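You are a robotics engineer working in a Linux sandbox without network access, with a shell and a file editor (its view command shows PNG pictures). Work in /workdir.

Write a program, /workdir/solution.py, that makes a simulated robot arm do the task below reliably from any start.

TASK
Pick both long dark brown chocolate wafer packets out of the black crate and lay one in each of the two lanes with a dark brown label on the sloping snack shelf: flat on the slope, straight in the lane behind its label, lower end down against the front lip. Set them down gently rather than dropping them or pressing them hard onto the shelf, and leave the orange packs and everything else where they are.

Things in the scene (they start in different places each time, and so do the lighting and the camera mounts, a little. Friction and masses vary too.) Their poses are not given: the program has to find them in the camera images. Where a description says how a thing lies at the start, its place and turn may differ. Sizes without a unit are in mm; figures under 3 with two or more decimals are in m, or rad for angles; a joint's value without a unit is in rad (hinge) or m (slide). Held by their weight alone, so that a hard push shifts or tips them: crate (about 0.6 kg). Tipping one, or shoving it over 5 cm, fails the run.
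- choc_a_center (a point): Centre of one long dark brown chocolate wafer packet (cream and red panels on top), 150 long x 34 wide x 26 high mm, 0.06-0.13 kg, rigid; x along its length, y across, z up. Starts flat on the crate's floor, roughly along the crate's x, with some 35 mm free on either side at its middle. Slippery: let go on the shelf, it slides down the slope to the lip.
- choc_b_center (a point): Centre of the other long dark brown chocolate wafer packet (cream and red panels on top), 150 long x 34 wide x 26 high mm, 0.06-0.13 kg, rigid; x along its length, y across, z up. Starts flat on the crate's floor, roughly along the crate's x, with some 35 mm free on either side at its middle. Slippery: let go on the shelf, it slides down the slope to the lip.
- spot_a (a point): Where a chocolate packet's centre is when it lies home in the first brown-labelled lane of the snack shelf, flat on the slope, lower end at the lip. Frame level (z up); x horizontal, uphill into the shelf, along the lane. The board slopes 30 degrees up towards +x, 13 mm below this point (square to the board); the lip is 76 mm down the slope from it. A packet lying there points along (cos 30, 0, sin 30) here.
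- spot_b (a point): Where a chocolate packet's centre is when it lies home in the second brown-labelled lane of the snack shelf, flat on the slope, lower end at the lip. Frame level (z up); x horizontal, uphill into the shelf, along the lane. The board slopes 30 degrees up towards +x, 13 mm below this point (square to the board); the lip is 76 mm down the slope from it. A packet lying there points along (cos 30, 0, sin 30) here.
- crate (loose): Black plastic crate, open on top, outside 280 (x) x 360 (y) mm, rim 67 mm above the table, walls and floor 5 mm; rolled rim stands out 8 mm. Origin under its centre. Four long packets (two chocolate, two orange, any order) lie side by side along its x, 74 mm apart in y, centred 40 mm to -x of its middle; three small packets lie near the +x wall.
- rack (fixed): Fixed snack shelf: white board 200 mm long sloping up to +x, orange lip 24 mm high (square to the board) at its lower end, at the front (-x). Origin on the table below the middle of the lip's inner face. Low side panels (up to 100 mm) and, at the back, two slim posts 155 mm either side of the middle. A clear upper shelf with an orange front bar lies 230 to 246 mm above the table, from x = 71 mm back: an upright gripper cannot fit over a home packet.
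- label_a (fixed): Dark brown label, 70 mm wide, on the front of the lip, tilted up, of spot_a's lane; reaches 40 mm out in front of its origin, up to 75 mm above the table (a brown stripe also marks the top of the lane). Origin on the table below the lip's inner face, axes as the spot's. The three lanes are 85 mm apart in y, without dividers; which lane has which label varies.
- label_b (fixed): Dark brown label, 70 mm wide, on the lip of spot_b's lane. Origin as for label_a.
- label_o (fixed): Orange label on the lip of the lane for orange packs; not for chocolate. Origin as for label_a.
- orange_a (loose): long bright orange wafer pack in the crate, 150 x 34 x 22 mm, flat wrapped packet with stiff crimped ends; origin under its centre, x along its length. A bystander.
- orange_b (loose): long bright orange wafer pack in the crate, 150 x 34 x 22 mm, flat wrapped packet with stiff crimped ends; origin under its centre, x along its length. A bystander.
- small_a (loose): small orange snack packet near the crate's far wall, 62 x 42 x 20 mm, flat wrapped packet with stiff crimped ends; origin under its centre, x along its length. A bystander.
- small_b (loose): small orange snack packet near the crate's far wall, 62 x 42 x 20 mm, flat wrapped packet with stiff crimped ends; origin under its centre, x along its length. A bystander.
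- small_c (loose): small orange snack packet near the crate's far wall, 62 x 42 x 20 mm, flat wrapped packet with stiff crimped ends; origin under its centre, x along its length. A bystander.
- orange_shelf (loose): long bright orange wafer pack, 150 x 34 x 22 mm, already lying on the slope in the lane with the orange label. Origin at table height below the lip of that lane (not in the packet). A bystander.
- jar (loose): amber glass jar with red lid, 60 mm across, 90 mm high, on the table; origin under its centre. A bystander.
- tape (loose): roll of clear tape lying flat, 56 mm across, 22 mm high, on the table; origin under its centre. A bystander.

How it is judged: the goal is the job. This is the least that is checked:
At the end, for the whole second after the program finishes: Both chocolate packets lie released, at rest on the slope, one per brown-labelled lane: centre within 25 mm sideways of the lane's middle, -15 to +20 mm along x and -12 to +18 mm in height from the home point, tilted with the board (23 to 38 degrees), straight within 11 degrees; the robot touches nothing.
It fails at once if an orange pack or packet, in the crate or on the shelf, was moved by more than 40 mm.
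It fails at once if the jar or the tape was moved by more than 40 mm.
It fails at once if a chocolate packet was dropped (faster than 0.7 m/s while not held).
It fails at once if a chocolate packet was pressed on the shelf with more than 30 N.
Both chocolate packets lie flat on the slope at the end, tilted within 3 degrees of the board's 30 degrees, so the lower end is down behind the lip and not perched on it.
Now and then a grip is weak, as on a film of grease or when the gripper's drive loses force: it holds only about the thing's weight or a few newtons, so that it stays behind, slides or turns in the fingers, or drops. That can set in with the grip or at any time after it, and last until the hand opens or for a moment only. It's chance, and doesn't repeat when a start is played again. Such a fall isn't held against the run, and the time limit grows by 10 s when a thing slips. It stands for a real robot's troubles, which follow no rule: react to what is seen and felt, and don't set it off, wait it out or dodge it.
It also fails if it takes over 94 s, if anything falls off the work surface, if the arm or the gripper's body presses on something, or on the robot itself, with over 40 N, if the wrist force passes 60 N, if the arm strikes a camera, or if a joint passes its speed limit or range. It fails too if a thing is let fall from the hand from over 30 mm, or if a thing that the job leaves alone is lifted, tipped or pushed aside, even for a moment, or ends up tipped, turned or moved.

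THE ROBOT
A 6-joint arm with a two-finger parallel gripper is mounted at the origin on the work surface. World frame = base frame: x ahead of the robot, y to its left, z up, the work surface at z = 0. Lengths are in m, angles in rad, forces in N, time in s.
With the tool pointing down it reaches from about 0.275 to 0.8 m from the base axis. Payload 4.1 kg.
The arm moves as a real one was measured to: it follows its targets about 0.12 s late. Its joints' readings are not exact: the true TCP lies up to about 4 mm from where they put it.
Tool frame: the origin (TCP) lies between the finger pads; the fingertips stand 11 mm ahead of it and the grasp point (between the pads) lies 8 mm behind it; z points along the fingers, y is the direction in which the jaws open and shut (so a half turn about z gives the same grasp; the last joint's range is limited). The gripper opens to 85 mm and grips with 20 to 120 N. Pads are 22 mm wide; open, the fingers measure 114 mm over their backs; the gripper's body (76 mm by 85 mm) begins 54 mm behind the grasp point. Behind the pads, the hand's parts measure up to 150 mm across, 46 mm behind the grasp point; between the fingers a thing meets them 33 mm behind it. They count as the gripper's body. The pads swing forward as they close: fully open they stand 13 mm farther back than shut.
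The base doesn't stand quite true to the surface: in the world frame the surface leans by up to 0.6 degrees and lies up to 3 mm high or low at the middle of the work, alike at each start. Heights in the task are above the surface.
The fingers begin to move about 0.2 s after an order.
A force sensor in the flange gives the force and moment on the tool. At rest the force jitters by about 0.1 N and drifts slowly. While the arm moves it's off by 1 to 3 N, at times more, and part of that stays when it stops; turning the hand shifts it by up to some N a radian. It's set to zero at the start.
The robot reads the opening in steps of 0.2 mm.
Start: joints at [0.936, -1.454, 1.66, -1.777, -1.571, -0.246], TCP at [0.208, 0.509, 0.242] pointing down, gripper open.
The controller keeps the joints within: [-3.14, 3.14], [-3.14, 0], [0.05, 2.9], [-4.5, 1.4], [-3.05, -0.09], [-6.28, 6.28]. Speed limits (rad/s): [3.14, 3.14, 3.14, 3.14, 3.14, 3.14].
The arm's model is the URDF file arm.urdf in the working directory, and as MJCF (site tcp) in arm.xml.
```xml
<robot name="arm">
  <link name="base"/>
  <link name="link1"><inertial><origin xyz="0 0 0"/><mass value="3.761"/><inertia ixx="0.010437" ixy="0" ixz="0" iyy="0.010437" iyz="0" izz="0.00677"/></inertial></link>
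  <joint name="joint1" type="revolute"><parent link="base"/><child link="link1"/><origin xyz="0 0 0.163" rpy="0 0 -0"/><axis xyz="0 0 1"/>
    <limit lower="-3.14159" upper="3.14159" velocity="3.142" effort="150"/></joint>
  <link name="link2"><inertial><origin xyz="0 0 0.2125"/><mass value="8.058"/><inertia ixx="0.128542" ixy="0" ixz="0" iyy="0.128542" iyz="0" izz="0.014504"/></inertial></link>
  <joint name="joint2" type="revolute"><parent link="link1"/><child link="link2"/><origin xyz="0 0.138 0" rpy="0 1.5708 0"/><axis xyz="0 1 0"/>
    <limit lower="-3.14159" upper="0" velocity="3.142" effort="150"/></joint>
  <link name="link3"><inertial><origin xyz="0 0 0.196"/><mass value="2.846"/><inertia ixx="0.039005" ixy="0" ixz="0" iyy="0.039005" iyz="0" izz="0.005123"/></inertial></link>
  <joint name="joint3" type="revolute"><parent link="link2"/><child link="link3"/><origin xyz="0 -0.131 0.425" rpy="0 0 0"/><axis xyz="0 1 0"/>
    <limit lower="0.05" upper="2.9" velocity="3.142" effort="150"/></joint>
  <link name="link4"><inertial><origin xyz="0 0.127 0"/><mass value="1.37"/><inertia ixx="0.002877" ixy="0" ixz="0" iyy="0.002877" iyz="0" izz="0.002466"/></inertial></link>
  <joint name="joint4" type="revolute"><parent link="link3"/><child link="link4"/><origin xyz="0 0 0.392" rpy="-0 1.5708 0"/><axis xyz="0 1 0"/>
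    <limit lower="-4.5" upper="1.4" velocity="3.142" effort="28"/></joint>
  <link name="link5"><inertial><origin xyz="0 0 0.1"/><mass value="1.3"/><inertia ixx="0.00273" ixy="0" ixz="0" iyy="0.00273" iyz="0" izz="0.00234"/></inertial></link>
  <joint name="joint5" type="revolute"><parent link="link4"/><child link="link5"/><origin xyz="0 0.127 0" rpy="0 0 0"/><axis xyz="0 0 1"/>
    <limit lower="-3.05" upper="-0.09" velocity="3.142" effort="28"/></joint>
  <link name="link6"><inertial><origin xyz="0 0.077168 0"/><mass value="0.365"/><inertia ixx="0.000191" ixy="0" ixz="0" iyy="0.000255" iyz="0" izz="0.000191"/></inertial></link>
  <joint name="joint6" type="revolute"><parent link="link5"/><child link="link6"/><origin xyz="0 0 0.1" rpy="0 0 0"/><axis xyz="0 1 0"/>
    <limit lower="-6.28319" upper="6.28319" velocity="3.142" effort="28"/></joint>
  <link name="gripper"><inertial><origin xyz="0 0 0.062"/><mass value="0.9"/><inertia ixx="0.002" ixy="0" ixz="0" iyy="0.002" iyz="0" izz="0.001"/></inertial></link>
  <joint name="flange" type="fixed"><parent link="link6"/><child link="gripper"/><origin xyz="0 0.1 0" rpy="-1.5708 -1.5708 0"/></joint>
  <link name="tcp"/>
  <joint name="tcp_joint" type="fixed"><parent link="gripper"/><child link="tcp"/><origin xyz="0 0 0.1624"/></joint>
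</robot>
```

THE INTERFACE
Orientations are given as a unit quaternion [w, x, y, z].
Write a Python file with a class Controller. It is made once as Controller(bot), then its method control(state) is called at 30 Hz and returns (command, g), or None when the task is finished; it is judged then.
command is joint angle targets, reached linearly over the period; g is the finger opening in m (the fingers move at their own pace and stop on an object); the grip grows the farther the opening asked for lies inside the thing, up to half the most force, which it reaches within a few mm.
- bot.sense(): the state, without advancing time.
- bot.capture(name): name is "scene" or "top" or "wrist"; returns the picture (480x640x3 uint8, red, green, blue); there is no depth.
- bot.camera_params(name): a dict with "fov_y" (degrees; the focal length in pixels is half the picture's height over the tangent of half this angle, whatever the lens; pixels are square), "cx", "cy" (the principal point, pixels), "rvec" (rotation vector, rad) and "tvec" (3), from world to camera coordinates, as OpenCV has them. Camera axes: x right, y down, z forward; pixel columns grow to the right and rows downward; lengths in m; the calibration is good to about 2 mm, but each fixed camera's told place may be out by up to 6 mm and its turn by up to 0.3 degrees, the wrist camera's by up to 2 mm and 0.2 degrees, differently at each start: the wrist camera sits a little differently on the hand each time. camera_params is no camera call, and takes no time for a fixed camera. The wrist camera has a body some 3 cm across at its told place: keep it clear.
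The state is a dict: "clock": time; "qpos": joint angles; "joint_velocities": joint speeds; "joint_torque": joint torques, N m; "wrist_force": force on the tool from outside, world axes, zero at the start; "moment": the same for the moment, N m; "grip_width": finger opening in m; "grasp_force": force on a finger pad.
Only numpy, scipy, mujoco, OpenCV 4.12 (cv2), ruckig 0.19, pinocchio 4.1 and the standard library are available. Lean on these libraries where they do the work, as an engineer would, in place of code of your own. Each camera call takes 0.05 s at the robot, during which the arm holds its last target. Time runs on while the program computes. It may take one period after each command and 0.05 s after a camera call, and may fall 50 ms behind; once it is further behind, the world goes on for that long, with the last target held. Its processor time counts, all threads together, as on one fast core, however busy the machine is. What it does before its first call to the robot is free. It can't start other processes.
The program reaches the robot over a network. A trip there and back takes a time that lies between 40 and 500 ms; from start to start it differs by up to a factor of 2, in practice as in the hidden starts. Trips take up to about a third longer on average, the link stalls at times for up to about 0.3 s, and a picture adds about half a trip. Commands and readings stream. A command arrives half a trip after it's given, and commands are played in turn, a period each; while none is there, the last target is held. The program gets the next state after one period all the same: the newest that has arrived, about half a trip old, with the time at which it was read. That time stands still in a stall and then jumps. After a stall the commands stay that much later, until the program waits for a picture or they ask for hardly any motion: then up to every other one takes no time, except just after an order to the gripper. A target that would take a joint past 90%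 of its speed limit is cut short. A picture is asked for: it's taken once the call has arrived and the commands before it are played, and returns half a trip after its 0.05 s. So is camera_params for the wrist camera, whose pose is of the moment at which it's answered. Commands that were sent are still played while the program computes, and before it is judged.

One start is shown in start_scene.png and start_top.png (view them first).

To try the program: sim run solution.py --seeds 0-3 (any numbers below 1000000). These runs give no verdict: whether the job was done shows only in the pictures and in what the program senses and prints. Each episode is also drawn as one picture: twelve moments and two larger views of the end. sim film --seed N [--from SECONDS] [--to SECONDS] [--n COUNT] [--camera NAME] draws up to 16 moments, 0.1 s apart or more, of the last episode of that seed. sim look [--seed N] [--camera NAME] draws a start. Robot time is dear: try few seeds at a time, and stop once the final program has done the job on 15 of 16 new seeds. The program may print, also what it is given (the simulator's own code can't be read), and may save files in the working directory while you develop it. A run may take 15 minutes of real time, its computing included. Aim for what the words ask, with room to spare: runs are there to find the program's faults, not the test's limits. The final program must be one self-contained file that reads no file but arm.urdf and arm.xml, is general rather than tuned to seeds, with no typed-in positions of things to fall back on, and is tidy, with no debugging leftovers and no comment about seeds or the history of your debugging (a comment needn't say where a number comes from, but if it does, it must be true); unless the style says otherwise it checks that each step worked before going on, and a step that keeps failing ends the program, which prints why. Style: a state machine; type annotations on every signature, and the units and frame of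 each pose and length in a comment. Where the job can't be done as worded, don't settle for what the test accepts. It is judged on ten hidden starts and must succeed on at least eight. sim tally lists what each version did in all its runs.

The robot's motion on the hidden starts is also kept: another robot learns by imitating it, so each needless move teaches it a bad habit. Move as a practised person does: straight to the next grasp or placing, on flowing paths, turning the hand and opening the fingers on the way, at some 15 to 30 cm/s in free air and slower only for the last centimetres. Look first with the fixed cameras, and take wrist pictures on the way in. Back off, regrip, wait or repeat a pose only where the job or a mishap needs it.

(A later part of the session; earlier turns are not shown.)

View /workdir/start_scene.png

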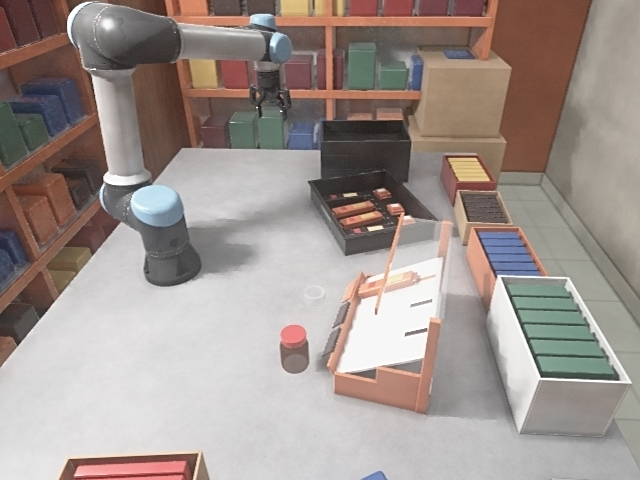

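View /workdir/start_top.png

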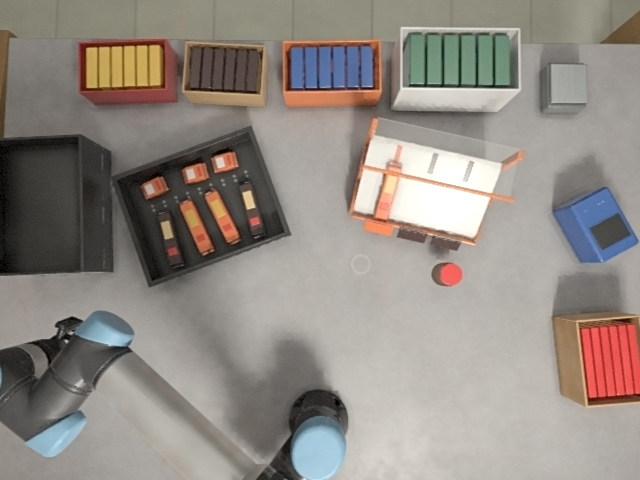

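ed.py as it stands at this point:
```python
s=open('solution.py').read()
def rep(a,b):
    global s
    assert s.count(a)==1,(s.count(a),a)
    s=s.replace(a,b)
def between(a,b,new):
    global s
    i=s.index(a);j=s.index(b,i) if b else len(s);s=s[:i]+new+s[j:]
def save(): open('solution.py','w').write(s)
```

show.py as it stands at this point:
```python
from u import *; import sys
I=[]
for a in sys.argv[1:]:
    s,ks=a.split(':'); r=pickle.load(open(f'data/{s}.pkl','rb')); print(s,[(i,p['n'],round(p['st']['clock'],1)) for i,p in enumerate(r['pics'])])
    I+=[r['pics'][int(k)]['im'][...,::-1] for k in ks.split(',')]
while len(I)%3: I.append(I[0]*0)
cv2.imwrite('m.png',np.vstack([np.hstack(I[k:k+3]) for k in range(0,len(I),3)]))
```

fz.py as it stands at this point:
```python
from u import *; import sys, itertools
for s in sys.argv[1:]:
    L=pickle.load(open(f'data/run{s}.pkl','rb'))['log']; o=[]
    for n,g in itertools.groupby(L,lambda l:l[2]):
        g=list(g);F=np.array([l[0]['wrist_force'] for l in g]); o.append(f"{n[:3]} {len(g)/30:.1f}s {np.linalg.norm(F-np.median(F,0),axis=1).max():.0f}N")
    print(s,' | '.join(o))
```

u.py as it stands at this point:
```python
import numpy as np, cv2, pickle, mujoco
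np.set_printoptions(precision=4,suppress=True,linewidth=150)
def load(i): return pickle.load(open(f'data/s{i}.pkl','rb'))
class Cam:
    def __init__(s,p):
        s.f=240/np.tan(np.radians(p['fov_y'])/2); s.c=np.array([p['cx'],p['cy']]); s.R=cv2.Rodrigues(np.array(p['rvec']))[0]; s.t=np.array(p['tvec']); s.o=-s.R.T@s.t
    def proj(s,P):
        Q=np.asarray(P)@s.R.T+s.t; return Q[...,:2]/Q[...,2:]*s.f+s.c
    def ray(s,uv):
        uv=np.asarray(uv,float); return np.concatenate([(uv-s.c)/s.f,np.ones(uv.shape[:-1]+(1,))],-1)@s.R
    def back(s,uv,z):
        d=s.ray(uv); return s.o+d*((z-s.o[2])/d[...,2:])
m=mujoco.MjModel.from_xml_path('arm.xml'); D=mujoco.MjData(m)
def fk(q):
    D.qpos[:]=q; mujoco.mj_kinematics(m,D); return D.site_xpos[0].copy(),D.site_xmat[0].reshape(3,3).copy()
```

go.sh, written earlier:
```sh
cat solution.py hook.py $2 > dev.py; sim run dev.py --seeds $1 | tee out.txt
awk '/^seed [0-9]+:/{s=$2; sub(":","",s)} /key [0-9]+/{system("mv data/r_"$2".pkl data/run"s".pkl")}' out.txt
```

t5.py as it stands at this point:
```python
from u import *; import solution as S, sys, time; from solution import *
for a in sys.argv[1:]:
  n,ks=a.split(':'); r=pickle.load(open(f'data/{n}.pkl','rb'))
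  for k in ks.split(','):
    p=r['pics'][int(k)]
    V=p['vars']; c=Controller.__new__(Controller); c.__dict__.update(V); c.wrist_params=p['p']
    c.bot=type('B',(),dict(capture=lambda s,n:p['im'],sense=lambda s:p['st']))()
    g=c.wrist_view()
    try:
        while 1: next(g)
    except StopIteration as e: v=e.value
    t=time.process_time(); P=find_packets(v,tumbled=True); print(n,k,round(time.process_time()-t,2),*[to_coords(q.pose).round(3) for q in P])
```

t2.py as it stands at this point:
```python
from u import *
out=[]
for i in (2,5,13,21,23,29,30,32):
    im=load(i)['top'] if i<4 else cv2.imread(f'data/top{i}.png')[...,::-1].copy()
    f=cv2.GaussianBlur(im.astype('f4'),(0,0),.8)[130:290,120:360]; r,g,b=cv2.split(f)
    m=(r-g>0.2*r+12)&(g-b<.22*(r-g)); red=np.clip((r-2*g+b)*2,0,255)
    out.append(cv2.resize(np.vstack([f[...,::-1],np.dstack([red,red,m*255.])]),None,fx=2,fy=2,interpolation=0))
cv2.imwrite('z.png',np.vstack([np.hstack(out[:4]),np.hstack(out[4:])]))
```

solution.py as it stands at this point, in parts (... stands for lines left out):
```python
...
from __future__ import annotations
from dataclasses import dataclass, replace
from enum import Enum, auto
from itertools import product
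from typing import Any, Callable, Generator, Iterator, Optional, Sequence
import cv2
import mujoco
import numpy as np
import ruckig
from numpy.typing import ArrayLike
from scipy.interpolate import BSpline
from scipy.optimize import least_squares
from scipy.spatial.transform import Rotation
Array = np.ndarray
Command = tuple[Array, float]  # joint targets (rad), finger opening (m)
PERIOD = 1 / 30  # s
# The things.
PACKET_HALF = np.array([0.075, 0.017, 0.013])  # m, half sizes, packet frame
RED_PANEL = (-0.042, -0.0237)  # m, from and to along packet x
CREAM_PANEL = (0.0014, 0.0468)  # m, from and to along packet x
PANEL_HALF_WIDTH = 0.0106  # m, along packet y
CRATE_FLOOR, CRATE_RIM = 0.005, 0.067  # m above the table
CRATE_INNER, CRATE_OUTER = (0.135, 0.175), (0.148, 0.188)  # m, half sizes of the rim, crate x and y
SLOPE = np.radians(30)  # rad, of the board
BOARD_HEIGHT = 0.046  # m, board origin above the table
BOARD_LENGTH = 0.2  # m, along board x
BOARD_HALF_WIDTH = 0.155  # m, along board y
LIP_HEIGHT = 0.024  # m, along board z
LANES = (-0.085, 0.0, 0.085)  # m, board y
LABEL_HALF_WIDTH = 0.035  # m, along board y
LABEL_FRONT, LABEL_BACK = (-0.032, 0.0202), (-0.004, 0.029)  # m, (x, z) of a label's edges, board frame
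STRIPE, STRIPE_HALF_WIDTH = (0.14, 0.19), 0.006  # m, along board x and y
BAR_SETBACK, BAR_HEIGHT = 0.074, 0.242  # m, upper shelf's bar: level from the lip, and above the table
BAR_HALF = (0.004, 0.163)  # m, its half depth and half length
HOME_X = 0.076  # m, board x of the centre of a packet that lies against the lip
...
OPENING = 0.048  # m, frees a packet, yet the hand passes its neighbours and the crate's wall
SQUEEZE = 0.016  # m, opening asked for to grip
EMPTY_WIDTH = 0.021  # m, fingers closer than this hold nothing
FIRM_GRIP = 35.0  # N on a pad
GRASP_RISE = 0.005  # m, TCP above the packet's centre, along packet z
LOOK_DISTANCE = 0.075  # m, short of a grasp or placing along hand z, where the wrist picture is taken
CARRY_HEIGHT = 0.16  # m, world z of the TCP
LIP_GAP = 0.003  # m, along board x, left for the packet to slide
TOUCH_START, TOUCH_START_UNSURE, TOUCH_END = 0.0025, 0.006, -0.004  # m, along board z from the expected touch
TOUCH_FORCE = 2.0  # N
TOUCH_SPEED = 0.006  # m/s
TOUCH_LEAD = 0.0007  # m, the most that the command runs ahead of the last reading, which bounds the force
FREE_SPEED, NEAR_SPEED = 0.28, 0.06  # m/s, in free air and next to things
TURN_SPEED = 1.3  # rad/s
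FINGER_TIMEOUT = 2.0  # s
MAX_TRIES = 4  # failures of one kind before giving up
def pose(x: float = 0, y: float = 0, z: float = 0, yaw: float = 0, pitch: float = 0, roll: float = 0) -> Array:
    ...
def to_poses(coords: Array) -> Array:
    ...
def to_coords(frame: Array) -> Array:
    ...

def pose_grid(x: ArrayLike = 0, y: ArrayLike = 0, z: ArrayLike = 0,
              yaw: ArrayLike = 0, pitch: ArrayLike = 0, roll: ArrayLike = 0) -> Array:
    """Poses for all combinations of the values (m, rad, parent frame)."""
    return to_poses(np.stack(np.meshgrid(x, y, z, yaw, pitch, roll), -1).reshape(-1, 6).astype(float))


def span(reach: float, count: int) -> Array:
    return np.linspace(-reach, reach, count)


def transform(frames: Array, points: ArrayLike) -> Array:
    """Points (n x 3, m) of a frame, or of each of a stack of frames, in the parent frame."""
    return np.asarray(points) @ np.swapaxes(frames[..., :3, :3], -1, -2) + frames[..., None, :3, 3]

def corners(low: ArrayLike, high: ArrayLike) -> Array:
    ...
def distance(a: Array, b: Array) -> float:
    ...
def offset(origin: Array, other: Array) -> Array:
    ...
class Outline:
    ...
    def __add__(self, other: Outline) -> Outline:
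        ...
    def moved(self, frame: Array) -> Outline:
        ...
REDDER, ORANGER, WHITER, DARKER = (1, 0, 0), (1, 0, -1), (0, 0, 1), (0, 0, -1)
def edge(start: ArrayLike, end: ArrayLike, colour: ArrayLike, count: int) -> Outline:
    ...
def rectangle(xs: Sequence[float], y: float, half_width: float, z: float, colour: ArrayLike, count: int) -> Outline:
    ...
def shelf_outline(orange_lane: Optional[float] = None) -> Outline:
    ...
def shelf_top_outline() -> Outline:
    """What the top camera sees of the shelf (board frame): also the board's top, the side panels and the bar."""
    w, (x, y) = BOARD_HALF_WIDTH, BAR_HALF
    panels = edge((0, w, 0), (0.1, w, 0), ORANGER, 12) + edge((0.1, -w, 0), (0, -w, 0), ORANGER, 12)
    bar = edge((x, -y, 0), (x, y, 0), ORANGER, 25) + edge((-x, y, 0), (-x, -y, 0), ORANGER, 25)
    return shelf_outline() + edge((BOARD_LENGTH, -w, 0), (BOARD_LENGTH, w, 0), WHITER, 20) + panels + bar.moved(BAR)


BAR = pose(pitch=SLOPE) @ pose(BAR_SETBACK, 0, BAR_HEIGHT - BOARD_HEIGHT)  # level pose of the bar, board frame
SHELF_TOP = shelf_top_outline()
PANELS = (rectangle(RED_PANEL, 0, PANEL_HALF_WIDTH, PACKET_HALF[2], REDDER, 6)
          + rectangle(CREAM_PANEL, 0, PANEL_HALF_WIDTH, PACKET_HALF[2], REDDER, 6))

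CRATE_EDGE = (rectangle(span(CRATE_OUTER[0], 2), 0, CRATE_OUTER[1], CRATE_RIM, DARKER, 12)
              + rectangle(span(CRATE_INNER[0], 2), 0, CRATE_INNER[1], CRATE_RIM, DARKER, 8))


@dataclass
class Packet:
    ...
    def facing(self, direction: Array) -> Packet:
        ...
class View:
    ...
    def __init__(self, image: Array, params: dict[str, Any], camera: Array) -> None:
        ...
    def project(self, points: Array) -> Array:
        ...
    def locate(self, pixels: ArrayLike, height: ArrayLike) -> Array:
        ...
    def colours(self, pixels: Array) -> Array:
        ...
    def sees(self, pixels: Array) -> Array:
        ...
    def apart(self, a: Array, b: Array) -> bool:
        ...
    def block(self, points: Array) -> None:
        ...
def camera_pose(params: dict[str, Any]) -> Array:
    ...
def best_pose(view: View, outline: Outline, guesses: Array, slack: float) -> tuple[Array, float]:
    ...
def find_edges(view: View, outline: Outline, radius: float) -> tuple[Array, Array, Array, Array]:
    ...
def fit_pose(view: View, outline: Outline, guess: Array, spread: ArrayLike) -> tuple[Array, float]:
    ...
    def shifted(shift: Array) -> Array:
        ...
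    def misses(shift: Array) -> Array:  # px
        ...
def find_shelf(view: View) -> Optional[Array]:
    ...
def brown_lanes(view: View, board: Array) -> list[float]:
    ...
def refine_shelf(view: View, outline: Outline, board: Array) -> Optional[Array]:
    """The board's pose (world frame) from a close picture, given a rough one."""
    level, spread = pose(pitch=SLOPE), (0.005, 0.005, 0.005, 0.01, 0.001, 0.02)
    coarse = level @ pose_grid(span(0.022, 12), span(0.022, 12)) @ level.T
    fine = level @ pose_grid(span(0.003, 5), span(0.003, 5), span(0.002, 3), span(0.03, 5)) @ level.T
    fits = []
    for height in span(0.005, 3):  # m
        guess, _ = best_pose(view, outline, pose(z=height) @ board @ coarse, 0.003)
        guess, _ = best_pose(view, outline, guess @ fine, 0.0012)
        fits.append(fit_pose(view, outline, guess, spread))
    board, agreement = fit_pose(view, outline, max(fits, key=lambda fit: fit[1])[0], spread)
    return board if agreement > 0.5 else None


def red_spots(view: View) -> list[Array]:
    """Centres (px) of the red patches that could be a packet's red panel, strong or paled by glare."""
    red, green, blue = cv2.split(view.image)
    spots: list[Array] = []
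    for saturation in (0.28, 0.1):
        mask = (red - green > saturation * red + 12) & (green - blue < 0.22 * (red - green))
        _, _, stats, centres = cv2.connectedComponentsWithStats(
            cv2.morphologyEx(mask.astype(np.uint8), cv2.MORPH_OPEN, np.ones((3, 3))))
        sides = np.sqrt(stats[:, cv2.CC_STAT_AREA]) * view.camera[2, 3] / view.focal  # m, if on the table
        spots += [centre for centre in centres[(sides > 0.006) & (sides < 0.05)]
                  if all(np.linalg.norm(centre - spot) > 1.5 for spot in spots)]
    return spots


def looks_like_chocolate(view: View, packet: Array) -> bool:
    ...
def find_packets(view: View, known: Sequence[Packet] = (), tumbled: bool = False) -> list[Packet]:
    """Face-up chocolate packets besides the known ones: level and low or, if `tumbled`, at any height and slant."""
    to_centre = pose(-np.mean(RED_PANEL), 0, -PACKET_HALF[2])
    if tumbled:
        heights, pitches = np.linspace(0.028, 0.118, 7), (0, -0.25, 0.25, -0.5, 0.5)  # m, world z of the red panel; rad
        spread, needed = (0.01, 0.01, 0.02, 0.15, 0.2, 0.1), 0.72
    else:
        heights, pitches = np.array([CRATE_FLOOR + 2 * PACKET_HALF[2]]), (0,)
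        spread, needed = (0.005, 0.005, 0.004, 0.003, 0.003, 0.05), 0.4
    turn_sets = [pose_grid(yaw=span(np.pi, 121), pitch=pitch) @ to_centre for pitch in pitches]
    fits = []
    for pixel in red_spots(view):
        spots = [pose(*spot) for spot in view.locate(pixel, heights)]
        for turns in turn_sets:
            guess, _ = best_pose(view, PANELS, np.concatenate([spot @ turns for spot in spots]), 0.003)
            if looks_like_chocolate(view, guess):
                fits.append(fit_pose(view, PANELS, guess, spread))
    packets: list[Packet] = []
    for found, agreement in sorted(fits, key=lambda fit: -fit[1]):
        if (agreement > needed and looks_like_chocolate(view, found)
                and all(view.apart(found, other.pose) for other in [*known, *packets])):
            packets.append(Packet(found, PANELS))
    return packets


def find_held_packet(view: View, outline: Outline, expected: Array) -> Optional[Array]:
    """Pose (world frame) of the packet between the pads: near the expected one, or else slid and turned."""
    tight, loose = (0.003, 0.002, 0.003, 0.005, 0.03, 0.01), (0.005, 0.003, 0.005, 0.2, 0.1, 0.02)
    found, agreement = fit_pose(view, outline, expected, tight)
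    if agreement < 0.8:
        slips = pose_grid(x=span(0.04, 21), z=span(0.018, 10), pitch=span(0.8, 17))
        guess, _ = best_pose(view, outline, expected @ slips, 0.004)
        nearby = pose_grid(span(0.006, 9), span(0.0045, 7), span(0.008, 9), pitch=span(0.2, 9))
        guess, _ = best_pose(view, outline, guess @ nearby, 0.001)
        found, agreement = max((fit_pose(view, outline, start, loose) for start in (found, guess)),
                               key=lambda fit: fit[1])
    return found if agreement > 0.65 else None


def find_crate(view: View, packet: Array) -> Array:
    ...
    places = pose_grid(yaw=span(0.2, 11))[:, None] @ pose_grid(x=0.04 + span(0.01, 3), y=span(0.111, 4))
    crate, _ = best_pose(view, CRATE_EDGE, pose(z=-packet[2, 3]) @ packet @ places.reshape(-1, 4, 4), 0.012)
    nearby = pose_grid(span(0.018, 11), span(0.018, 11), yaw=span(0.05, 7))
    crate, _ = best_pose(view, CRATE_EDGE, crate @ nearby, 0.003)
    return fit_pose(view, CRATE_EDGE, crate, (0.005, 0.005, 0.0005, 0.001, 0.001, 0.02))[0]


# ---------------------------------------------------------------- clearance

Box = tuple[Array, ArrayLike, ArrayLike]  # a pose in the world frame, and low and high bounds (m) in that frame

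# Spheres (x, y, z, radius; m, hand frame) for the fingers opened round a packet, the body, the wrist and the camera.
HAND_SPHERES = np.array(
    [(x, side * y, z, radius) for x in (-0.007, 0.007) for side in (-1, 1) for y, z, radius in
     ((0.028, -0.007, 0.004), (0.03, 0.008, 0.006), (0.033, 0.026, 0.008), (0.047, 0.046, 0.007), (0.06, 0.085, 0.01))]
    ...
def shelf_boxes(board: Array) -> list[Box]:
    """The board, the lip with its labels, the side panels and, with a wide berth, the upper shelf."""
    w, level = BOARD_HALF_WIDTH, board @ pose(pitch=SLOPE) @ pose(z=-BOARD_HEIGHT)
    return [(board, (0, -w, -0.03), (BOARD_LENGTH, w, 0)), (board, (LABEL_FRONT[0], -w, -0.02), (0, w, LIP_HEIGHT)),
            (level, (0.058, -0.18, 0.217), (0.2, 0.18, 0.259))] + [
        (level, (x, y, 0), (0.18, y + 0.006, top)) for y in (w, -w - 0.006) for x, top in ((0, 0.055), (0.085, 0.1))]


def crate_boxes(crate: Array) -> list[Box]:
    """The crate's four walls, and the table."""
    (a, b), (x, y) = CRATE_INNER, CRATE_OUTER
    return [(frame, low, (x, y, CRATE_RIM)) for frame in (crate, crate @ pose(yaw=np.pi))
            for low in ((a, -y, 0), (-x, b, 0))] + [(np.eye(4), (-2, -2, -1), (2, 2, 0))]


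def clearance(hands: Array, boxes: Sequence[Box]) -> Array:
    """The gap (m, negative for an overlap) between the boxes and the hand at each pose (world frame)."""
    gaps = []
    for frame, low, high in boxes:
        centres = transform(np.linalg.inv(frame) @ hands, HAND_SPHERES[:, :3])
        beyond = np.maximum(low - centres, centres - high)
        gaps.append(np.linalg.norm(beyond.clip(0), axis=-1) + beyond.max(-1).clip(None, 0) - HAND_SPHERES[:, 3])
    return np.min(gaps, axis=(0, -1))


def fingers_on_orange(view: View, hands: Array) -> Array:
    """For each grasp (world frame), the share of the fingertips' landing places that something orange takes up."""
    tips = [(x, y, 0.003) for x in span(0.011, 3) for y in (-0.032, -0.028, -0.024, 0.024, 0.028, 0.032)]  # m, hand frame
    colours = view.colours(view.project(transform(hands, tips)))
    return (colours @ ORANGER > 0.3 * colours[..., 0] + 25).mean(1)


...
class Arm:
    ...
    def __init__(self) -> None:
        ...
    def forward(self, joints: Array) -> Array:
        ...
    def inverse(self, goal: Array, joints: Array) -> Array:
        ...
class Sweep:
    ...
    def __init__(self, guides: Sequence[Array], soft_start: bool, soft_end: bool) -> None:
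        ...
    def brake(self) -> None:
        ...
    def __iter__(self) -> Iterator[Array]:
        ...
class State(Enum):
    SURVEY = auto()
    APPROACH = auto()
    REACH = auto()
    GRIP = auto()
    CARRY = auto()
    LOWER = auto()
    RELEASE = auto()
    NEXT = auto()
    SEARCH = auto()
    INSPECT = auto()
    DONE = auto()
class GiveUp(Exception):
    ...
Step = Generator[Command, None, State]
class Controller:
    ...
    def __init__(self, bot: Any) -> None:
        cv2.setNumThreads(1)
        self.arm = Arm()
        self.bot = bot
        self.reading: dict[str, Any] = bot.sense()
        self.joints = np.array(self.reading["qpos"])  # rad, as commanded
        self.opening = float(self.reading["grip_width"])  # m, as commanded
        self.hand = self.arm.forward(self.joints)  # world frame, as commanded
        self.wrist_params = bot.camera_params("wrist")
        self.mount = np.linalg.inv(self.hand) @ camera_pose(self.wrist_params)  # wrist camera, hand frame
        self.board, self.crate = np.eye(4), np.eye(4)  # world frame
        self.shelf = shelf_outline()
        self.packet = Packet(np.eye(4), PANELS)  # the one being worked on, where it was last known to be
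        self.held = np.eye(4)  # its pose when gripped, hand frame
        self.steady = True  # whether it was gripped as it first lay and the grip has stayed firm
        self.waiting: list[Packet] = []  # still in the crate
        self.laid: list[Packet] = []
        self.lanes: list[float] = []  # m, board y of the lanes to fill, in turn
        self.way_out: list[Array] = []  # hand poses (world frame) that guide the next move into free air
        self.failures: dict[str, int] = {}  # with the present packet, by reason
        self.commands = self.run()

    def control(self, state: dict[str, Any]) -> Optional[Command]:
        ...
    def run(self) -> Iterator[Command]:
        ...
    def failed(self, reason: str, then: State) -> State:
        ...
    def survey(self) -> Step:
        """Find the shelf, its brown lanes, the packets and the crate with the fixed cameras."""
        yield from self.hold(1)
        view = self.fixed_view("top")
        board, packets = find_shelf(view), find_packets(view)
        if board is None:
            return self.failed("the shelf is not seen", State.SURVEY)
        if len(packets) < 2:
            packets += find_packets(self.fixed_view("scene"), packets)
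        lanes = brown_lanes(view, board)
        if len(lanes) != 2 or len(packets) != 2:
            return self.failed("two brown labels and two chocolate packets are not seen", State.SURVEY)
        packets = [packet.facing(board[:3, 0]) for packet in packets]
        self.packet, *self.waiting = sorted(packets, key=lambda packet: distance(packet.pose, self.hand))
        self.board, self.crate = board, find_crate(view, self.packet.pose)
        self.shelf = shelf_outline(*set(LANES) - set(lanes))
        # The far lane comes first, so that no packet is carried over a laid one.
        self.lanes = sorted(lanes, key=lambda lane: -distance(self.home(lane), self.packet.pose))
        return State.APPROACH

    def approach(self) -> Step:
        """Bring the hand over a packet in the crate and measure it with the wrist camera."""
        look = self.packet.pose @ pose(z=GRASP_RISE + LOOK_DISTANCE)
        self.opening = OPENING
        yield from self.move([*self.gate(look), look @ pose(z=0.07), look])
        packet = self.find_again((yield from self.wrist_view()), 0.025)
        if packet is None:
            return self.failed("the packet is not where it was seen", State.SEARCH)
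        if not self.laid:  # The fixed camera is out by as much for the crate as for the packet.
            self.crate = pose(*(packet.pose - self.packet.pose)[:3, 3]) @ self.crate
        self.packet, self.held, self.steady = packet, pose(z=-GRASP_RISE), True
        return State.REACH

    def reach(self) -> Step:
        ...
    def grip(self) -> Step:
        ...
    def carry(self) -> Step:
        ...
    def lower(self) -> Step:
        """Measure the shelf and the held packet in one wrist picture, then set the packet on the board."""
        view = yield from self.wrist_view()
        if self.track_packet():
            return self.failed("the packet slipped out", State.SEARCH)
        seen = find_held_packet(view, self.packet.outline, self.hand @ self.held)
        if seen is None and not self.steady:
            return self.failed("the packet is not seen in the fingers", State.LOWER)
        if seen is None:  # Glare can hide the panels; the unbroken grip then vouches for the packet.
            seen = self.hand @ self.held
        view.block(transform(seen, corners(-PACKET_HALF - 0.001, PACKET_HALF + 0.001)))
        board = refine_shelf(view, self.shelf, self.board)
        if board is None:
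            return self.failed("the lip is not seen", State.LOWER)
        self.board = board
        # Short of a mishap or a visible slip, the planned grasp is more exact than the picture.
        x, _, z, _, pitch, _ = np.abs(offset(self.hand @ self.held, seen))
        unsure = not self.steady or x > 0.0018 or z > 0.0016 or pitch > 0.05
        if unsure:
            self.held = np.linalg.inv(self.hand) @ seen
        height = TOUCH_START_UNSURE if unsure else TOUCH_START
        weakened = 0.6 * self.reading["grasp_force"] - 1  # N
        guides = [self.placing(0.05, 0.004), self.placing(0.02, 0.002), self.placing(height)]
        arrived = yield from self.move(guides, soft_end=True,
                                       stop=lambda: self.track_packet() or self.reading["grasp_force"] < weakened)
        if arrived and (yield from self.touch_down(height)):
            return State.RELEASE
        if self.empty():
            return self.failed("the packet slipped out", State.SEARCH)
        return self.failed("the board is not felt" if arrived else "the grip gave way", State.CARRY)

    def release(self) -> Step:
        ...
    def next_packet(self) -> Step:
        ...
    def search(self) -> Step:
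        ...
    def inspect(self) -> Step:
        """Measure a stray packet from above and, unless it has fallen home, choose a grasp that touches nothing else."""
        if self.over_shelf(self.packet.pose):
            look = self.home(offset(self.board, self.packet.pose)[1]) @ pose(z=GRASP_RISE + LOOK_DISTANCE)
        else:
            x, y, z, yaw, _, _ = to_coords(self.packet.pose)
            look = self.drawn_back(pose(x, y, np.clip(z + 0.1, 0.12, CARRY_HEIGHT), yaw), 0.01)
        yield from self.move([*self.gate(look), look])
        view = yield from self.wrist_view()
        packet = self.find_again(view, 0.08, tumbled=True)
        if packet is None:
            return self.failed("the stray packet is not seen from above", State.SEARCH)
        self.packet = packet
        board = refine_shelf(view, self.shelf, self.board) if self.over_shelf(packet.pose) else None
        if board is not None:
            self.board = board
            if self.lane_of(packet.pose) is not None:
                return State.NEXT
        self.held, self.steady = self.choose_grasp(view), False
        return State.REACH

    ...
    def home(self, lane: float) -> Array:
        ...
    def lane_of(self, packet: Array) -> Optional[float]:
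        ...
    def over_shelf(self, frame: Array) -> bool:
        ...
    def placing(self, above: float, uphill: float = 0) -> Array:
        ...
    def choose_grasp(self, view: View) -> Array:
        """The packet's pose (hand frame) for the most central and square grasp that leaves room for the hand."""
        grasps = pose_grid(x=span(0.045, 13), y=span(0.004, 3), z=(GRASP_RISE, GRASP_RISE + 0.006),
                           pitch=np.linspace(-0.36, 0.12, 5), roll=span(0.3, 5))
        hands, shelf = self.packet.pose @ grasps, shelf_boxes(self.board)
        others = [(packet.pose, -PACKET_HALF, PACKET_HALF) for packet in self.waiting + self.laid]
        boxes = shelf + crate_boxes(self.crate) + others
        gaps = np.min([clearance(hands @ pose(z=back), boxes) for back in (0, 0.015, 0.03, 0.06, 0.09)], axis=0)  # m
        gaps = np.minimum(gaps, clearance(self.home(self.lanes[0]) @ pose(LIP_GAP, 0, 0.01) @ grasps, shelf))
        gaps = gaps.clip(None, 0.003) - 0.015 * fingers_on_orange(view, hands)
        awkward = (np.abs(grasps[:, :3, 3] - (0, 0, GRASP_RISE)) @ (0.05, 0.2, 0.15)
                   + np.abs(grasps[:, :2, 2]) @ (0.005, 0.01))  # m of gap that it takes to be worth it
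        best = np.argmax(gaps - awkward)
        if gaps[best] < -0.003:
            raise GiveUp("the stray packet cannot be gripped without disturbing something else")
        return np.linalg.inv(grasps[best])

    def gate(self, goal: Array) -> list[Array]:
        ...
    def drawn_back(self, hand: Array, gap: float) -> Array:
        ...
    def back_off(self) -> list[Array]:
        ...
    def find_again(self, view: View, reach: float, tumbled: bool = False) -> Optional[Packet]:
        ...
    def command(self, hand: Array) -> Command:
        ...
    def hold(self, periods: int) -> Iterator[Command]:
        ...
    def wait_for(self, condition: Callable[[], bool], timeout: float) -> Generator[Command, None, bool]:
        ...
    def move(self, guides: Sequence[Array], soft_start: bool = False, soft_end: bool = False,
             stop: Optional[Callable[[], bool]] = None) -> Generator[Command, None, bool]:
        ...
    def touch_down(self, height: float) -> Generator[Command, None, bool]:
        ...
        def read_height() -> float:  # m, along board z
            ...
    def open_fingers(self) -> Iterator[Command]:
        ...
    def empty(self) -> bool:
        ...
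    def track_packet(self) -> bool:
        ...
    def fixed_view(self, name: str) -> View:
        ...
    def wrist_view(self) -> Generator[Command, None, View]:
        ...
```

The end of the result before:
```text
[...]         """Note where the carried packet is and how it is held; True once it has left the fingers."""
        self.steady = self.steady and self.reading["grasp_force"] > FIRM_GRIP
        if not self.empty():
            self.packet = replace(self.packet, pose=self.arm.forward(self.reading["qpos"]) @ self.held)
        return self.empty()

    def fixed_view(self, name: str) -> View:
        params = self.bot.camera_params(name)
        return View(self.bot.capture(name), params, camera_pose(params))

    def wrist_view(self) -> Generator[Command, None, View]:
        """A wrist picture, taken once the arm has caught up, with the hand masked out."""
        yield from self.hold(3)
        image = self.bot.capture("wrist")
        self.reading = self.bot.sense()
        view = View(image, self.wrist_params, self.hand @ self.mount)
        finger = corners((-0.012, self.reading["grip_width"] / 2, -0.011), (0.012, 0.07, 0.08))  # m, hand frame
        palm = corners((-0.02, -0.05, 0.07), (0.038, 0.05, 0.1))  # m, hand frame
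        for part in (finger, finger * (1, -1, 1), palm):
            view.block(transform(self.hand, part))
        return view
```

```bash
cd /workdir; python - <<'E'
from ed import *
rep("""    tips = [(x, y, 0.003) for x in span(0.011, 3) for y in (-0.032, -0.028, -0.024, 0.024, 0.028, 0.032)]  # m, hand frame
""","""    tips = list(product(span(0.011, 3), (-0.032, -0.028, -0.024, 0.024, 0.028, 0.032), [0.003]))  # m, hand frame
""")
rep("choose a grasp that touches nothing else.","choose a grasp with room around it.")
rep("REDDER, 6))\n\nCRATE_EDGE","REDDER, 6))\nCRATE_EDGE")
rep("def span(reach: float, count: int) -> Array:\n",'def span(reach: float, count: int) -> Array:\n    """Evenly spaced values from -reach to reach."""\n')
rep("level, spread = pose(pitch=SLOPE), (0.005, 0.005, 0.005, 0.01, 0.001, 0.02)","level = pose(pitch=SLOPE)  # board frame\n    spread = (0.005, 0.005, 0.005, 0.01, 0.001, 0.02)  # m and rad, board frame")
rep("0.15, 0.2, 0.1), 0.72","0.15, 0.2, 0.1), 0.72  # m and rad, packet frame; share of edges")
rep("0.2, 0.1, 0.02)\n","0.2, 0.1, 0.02)  # m and rad\n")
save()
E
cat > perch.py <<'E'
_C=Controller
class Controller(_C):
    def placing(s,above,uphill=0):
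        p=super().placing(above,uphill)
        if s.failures: return p
        h=s.home(s.lanes[0]); d=pose(-.022,0,.016,0,.17) if not s.laid else pose(.008,.012,.001,.22)
        return h@d@np.linalg.inv(h)@p
E
sh go.sh 6 perch.py; python show.py run6:3,4,5,-5,-3,-1; python fz.py 6; python - <<'E'
from u import *; from solution import *
A=Arm()
for n in ('run0','run12','run13','run14','run69','run110'):
    print(n,[round(distance(A.forward(p['st']['qpos']),p['vars']['hand'])*1e3,2) for p in pickle.load(open(f'data/{n}.pkl','rb'))['pics'] if p['n']=='wrist'])
E
```

View /workdir/m.png

```text
seed 6: stopped at 16.57 s: the arm or the gripper's body pressed on something with over 40 N (gripper body on jar_c2) (16.57 s, 0.82 s of it while the program computed)
  peaks (forces smoothed over 0.04 s; joint_speed as a share of its limit): {'wrist_N': 51.27, 'joint_speed': 0.5}
  printed:
    key 187156
     touch True start 0.0025 at 3.3 mm 0.2 s
    10.7 s: the packet is not seen home; next SEARCH.
    12.0 s: the stray packet is not seen face up; next SEARCH.
seed 6 drawn, picture: /workdir/pics/film_26_6.png
1 run
run6 [(0, 'top', 0.4), (1, 'wrist', 3.1), (2, 'wrist', 8.5), (3, 'wrist', 11.1), (4, 'wrist', 14.5), (5, 'wrist', 19.2), (6, 'wrist', 22.1)]
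6 APP 2.3s 6N | GRA 1.4s 2N | CAR 3.5s 18N | LAY 1.8s 3N | REL 0.6s 3N | APP 3.1s 3N | GRA 1.4s 2N | CAR 2.7s 22N | LAY 2.1s 2N | REL 0.6s 9N | WIT 0.9s 2N
run0 [0.02, 0.13, 0.11, 0.01, 0.04, 0.15, 0.01]
run12 [0.02, 0.18, 0.0, 0.02, 0.17, 0.0]
run13 [0.02, 0.25, 0.01, 0.02, 0.19, 0.0]
run14 [0.01, 0.12, 0.0, 0.01, 0.2, 0.01]
run69 [0.03, 0.19, 0.0, 0.02, 0.16, 0.01]
run110 [0.03, 0.16, 0.0, 0.03, 0.19, 0.01]
mv: cannot stat 'data/r_187156.pkl': No such file or directory
```

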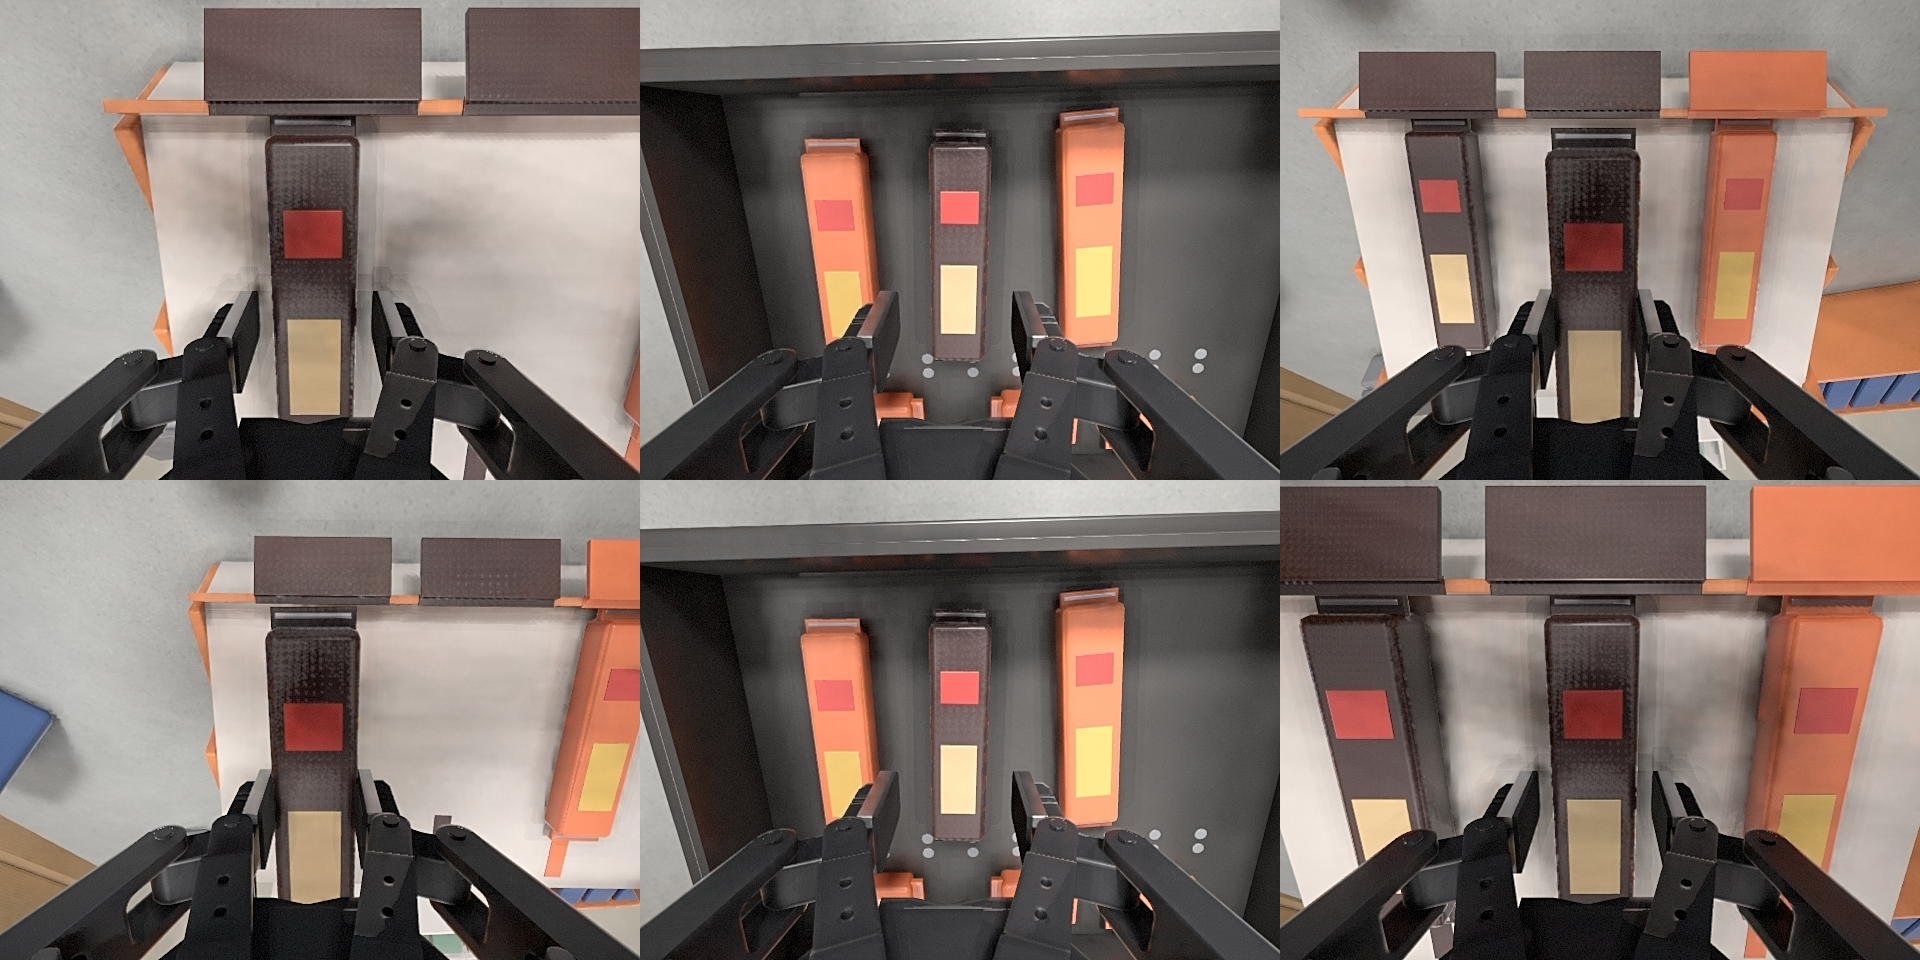

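View /workdir/pics/film_26_6.png

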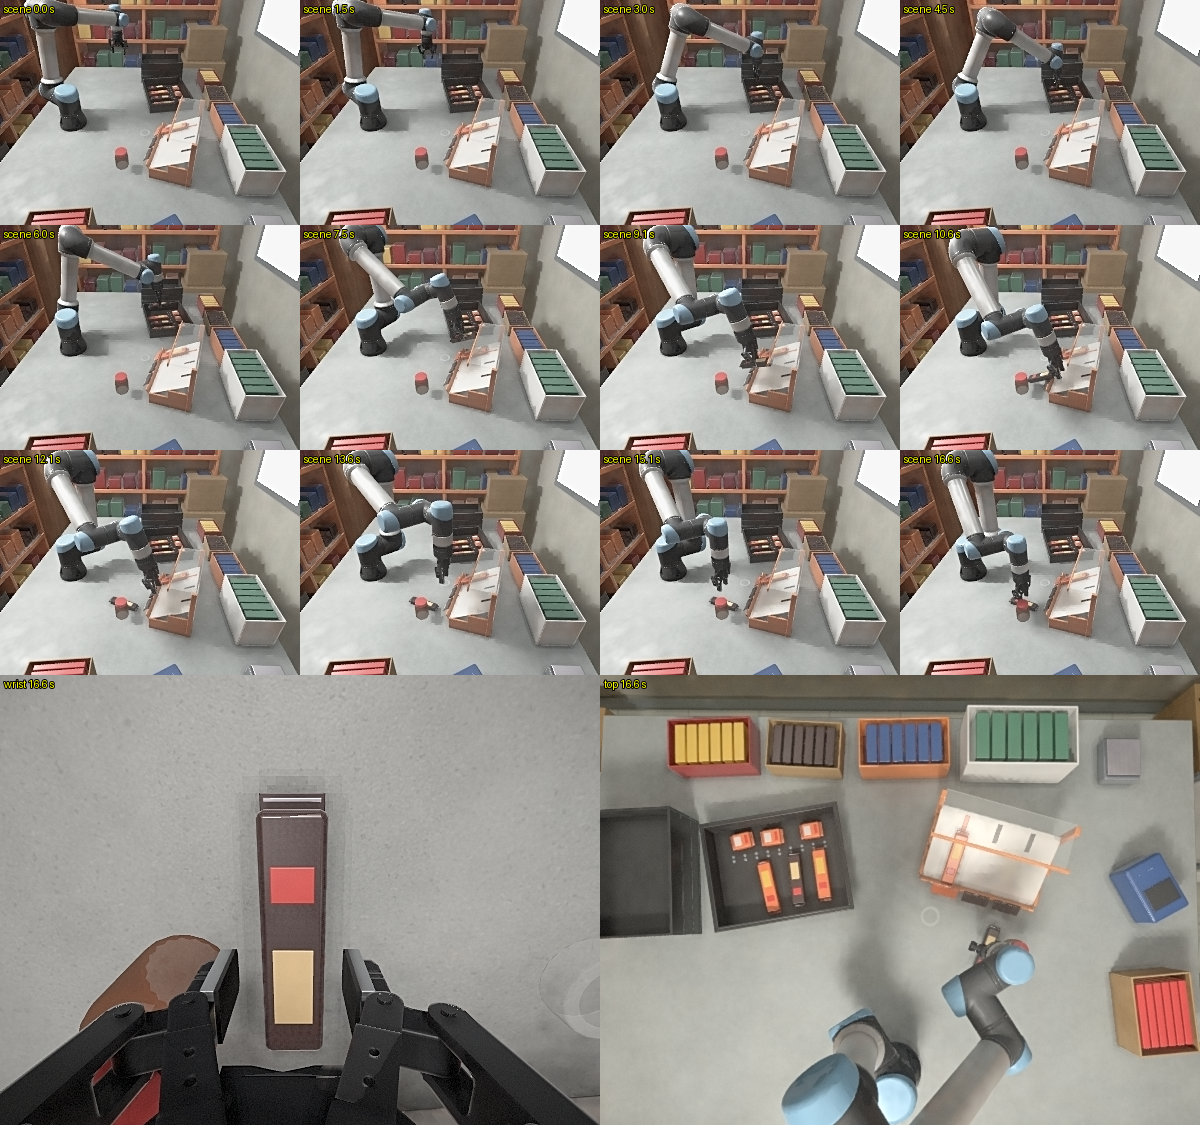

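```bash
cd /workdir; python - <<'E'
from ed import *
rep('''def red_spots(view: View) -> list[Array]:
    """Centres (px) of the red patches that could be a packet's red panel, strong or paled by glare."""''','''def red_spots(view: View, smallest: float, largest: float) -> list[Array]:
    """Centres (px) of red patches, strong or paled by glare, as big as squares of these sides (m) on the table."""''')
rep("(sides > 0.006) & (sides < 0.05)","(sides > smallest) & (sides < largest)")
rep("in red_spots(view):","in red_spots(view, 0.006, 0.05):")
rep("SLOPE = np","JAR_RADIUS, JAR_HEIGHT = 0.03, 0.09  # m\nSLOPE = np")
rep("""# ---------------------------------------------------------------- clearance
""",'''def find_jars(view: View) -> list[Array]:
    """Poses (world frame, on the table) of whatever shows a red patch the size of the jar's lid from above."""
    return [pose(*view.locate(lid, JAR_HEIGHT)[:2]) for lid in red_spots(view, 1.5 * JAR_RADIUS, 2.4 * JAR_RADIUS)]


# ---------------------------------------------------------------- clearance
''')
rep("def clearance(",'''def jar_boxes(jars: Sequence[Array]) -> list[Box]:
    """For each jar pose (world frame), crossed boxes that make up a cylinder with a little to spare."""
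    reach = JAR_RADIUS + 0.003  # m
    return [(frame, (-reach, -0.4 * reach, 0), (reach, 0.4 * reach, JAR_HEIGHT))
            for jar in jars for frame in jar @ pose_grid(yaw=np.arange(4) * np.pi / 4)]


def clearance(''')
rep("        self.board, self.crate = np.eye(4), np.eye(4)  # world frame\n","        self.board = np.eye(4)  # world frame\n        self.obstacles: list[Box] = []  # besides the shelf and the packets\n")
rep("        self.board, self.crate = board, find_crate(view, self.packet.pose)\n","        self.board = board\n        self.obstacles = crate_boxes(find_crate(view, self.packet.pose)) + jar_boxes(find_jars(view))\n")
rep("""as much for the crate as for the packet.
            self.crate = pose(*(packet.pose - self.packet.pose)[:3, 3]) @ self.crate
""","""about as much for the obstacles as for the packet.
            shift = pose(*(packet.pose - self.packet.pose)[:2, 3])  # world frame
            self.obstacles = [(shift @ frame, low, high) for frame, low, high in self.obstacles]
""")
rep("crate_boxes(self.crate)","self.obstacles")
rep('''"""The crate's four walls, and the table."""''','''"""The four walls of the crate at this pose (world frame), and the table."""''')
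rep('''"""The board, the lip with its labels, the side panels and, with a wide berth, the upper shelf."""''','''"""The board at this pose (world frame), its lip, labels, side panels and, with a wide berth, upper shelf."""''')
save()
E
python - <<'E'
from u import *; from solution import *
p=load(1)['top_p']
print([sum(.15<j[0,3]<.5 and -.45<j[1,3]<0 for j in find_jars(View(cv2.imread(f'data/top{i}.png')[...,::-1].copy(),p,camera_pose(p)))) for i in range(4,60)])
E
sh go.sh 6 perch.py; sh go.sh 5 perch.py
```

```text
[np.int64(1), np.int64(1), np.int64(1), np.int64(1), np.int64(1), np.int64(1), np.int64(1), np.int64(1), np.int64(1), np.int64(1), np.int64(1), np.int64(1), np.int64(1), np.int64(1), np.int64(1), np.int64(1), np.int64(1), np.int64(1), np.int64(1), np.int64(1), np.int64(1), np.int64(1), np.int64(1), np.int64(1), np.int64(1), np.int64(1), np.int64(1), np.int64(1), np.int64(1), np.int64(1), np.int64(1), np.int64(1), np.int64(1), np.int64(1), np.int64(1), np.int64(1), np.int64(1), np.int64(1), np.int64(1), np.int64(1), np.int64(1), np.int64(1), np.int64(1), np.int64(1), np.int64(1), np.int64(1), np.int64(1), np.int64(1), np.int64(1), np.int64(1), np.int64(1), np.int64(1), np.int64(1), np.int64(1), np.int64(1), np.int64(1)]
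seed 6: ran (48.38 s, 2.24 s of it while the program computed)
  peaks (forces smoothed over 0.04 s; joint_speed as a share of its limit): {'wrist_N': 11.25, 'joint_speed': 0.5}
  printed:
    key 187156
     touch True start 0.0025 at 3.3 mm 0.2 s
    10.7 s: the packet is not seen home; next SEARCH.
    12.0 s: the stray packet is not seen face up; next SEARCH.
     touch True start 0.006 at 2.1 mm 2.3 s
     home [-0.9 -0.1  1.1 -0.6 -1.4  0. ]
     touch True start 0.0025 at 0.3 mm 1.4 s
    35.2 s: the packet is not seen home; next SEARCH.
     touch True start 0.006 at 1.7 mm 2.4 s
     home [-1.6 -0.2  0.8  0.6 -0.1 -0. ]
    Both packets lie home.
seed 6 drawn, picture: /workdir/pics/film_27_6.png
1 run
seed 5: ran (45.08 s, 2.36 s of it while the program computed)
  peaks (forces smoothed over 0.04 s; joint_speed as a share of its limit): {'wrist_N': 11.12, 'joint_speed': 0.56}
  printed:
    key 36845
     touch True start 0.0025 at 2.8 mm 0.2 s
    9.4 s: the packet is not seen home; next SEARCH.
    10.7 s: the stray packet is not seen face up; next SEARCH.
     touch True start 0.006 at 0.6 mm 2.4 s
     home [-2.7 -0.   0.6  0.  -0.4  0. ]
     touch True start 0.0025 at -0.9 mm 1.7 s
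    31.8 s: the packet is not seen home; next SEARCH.
     touch True start 0.006 at -0.3 mm 2.8 s
     home [-0.4 -0.2 -0.5  0.3 -0.4  0. ]
    Both packets lie home.
seed 5 drawn, picture: /workdir/pics/film_28_5.png
1 run
```

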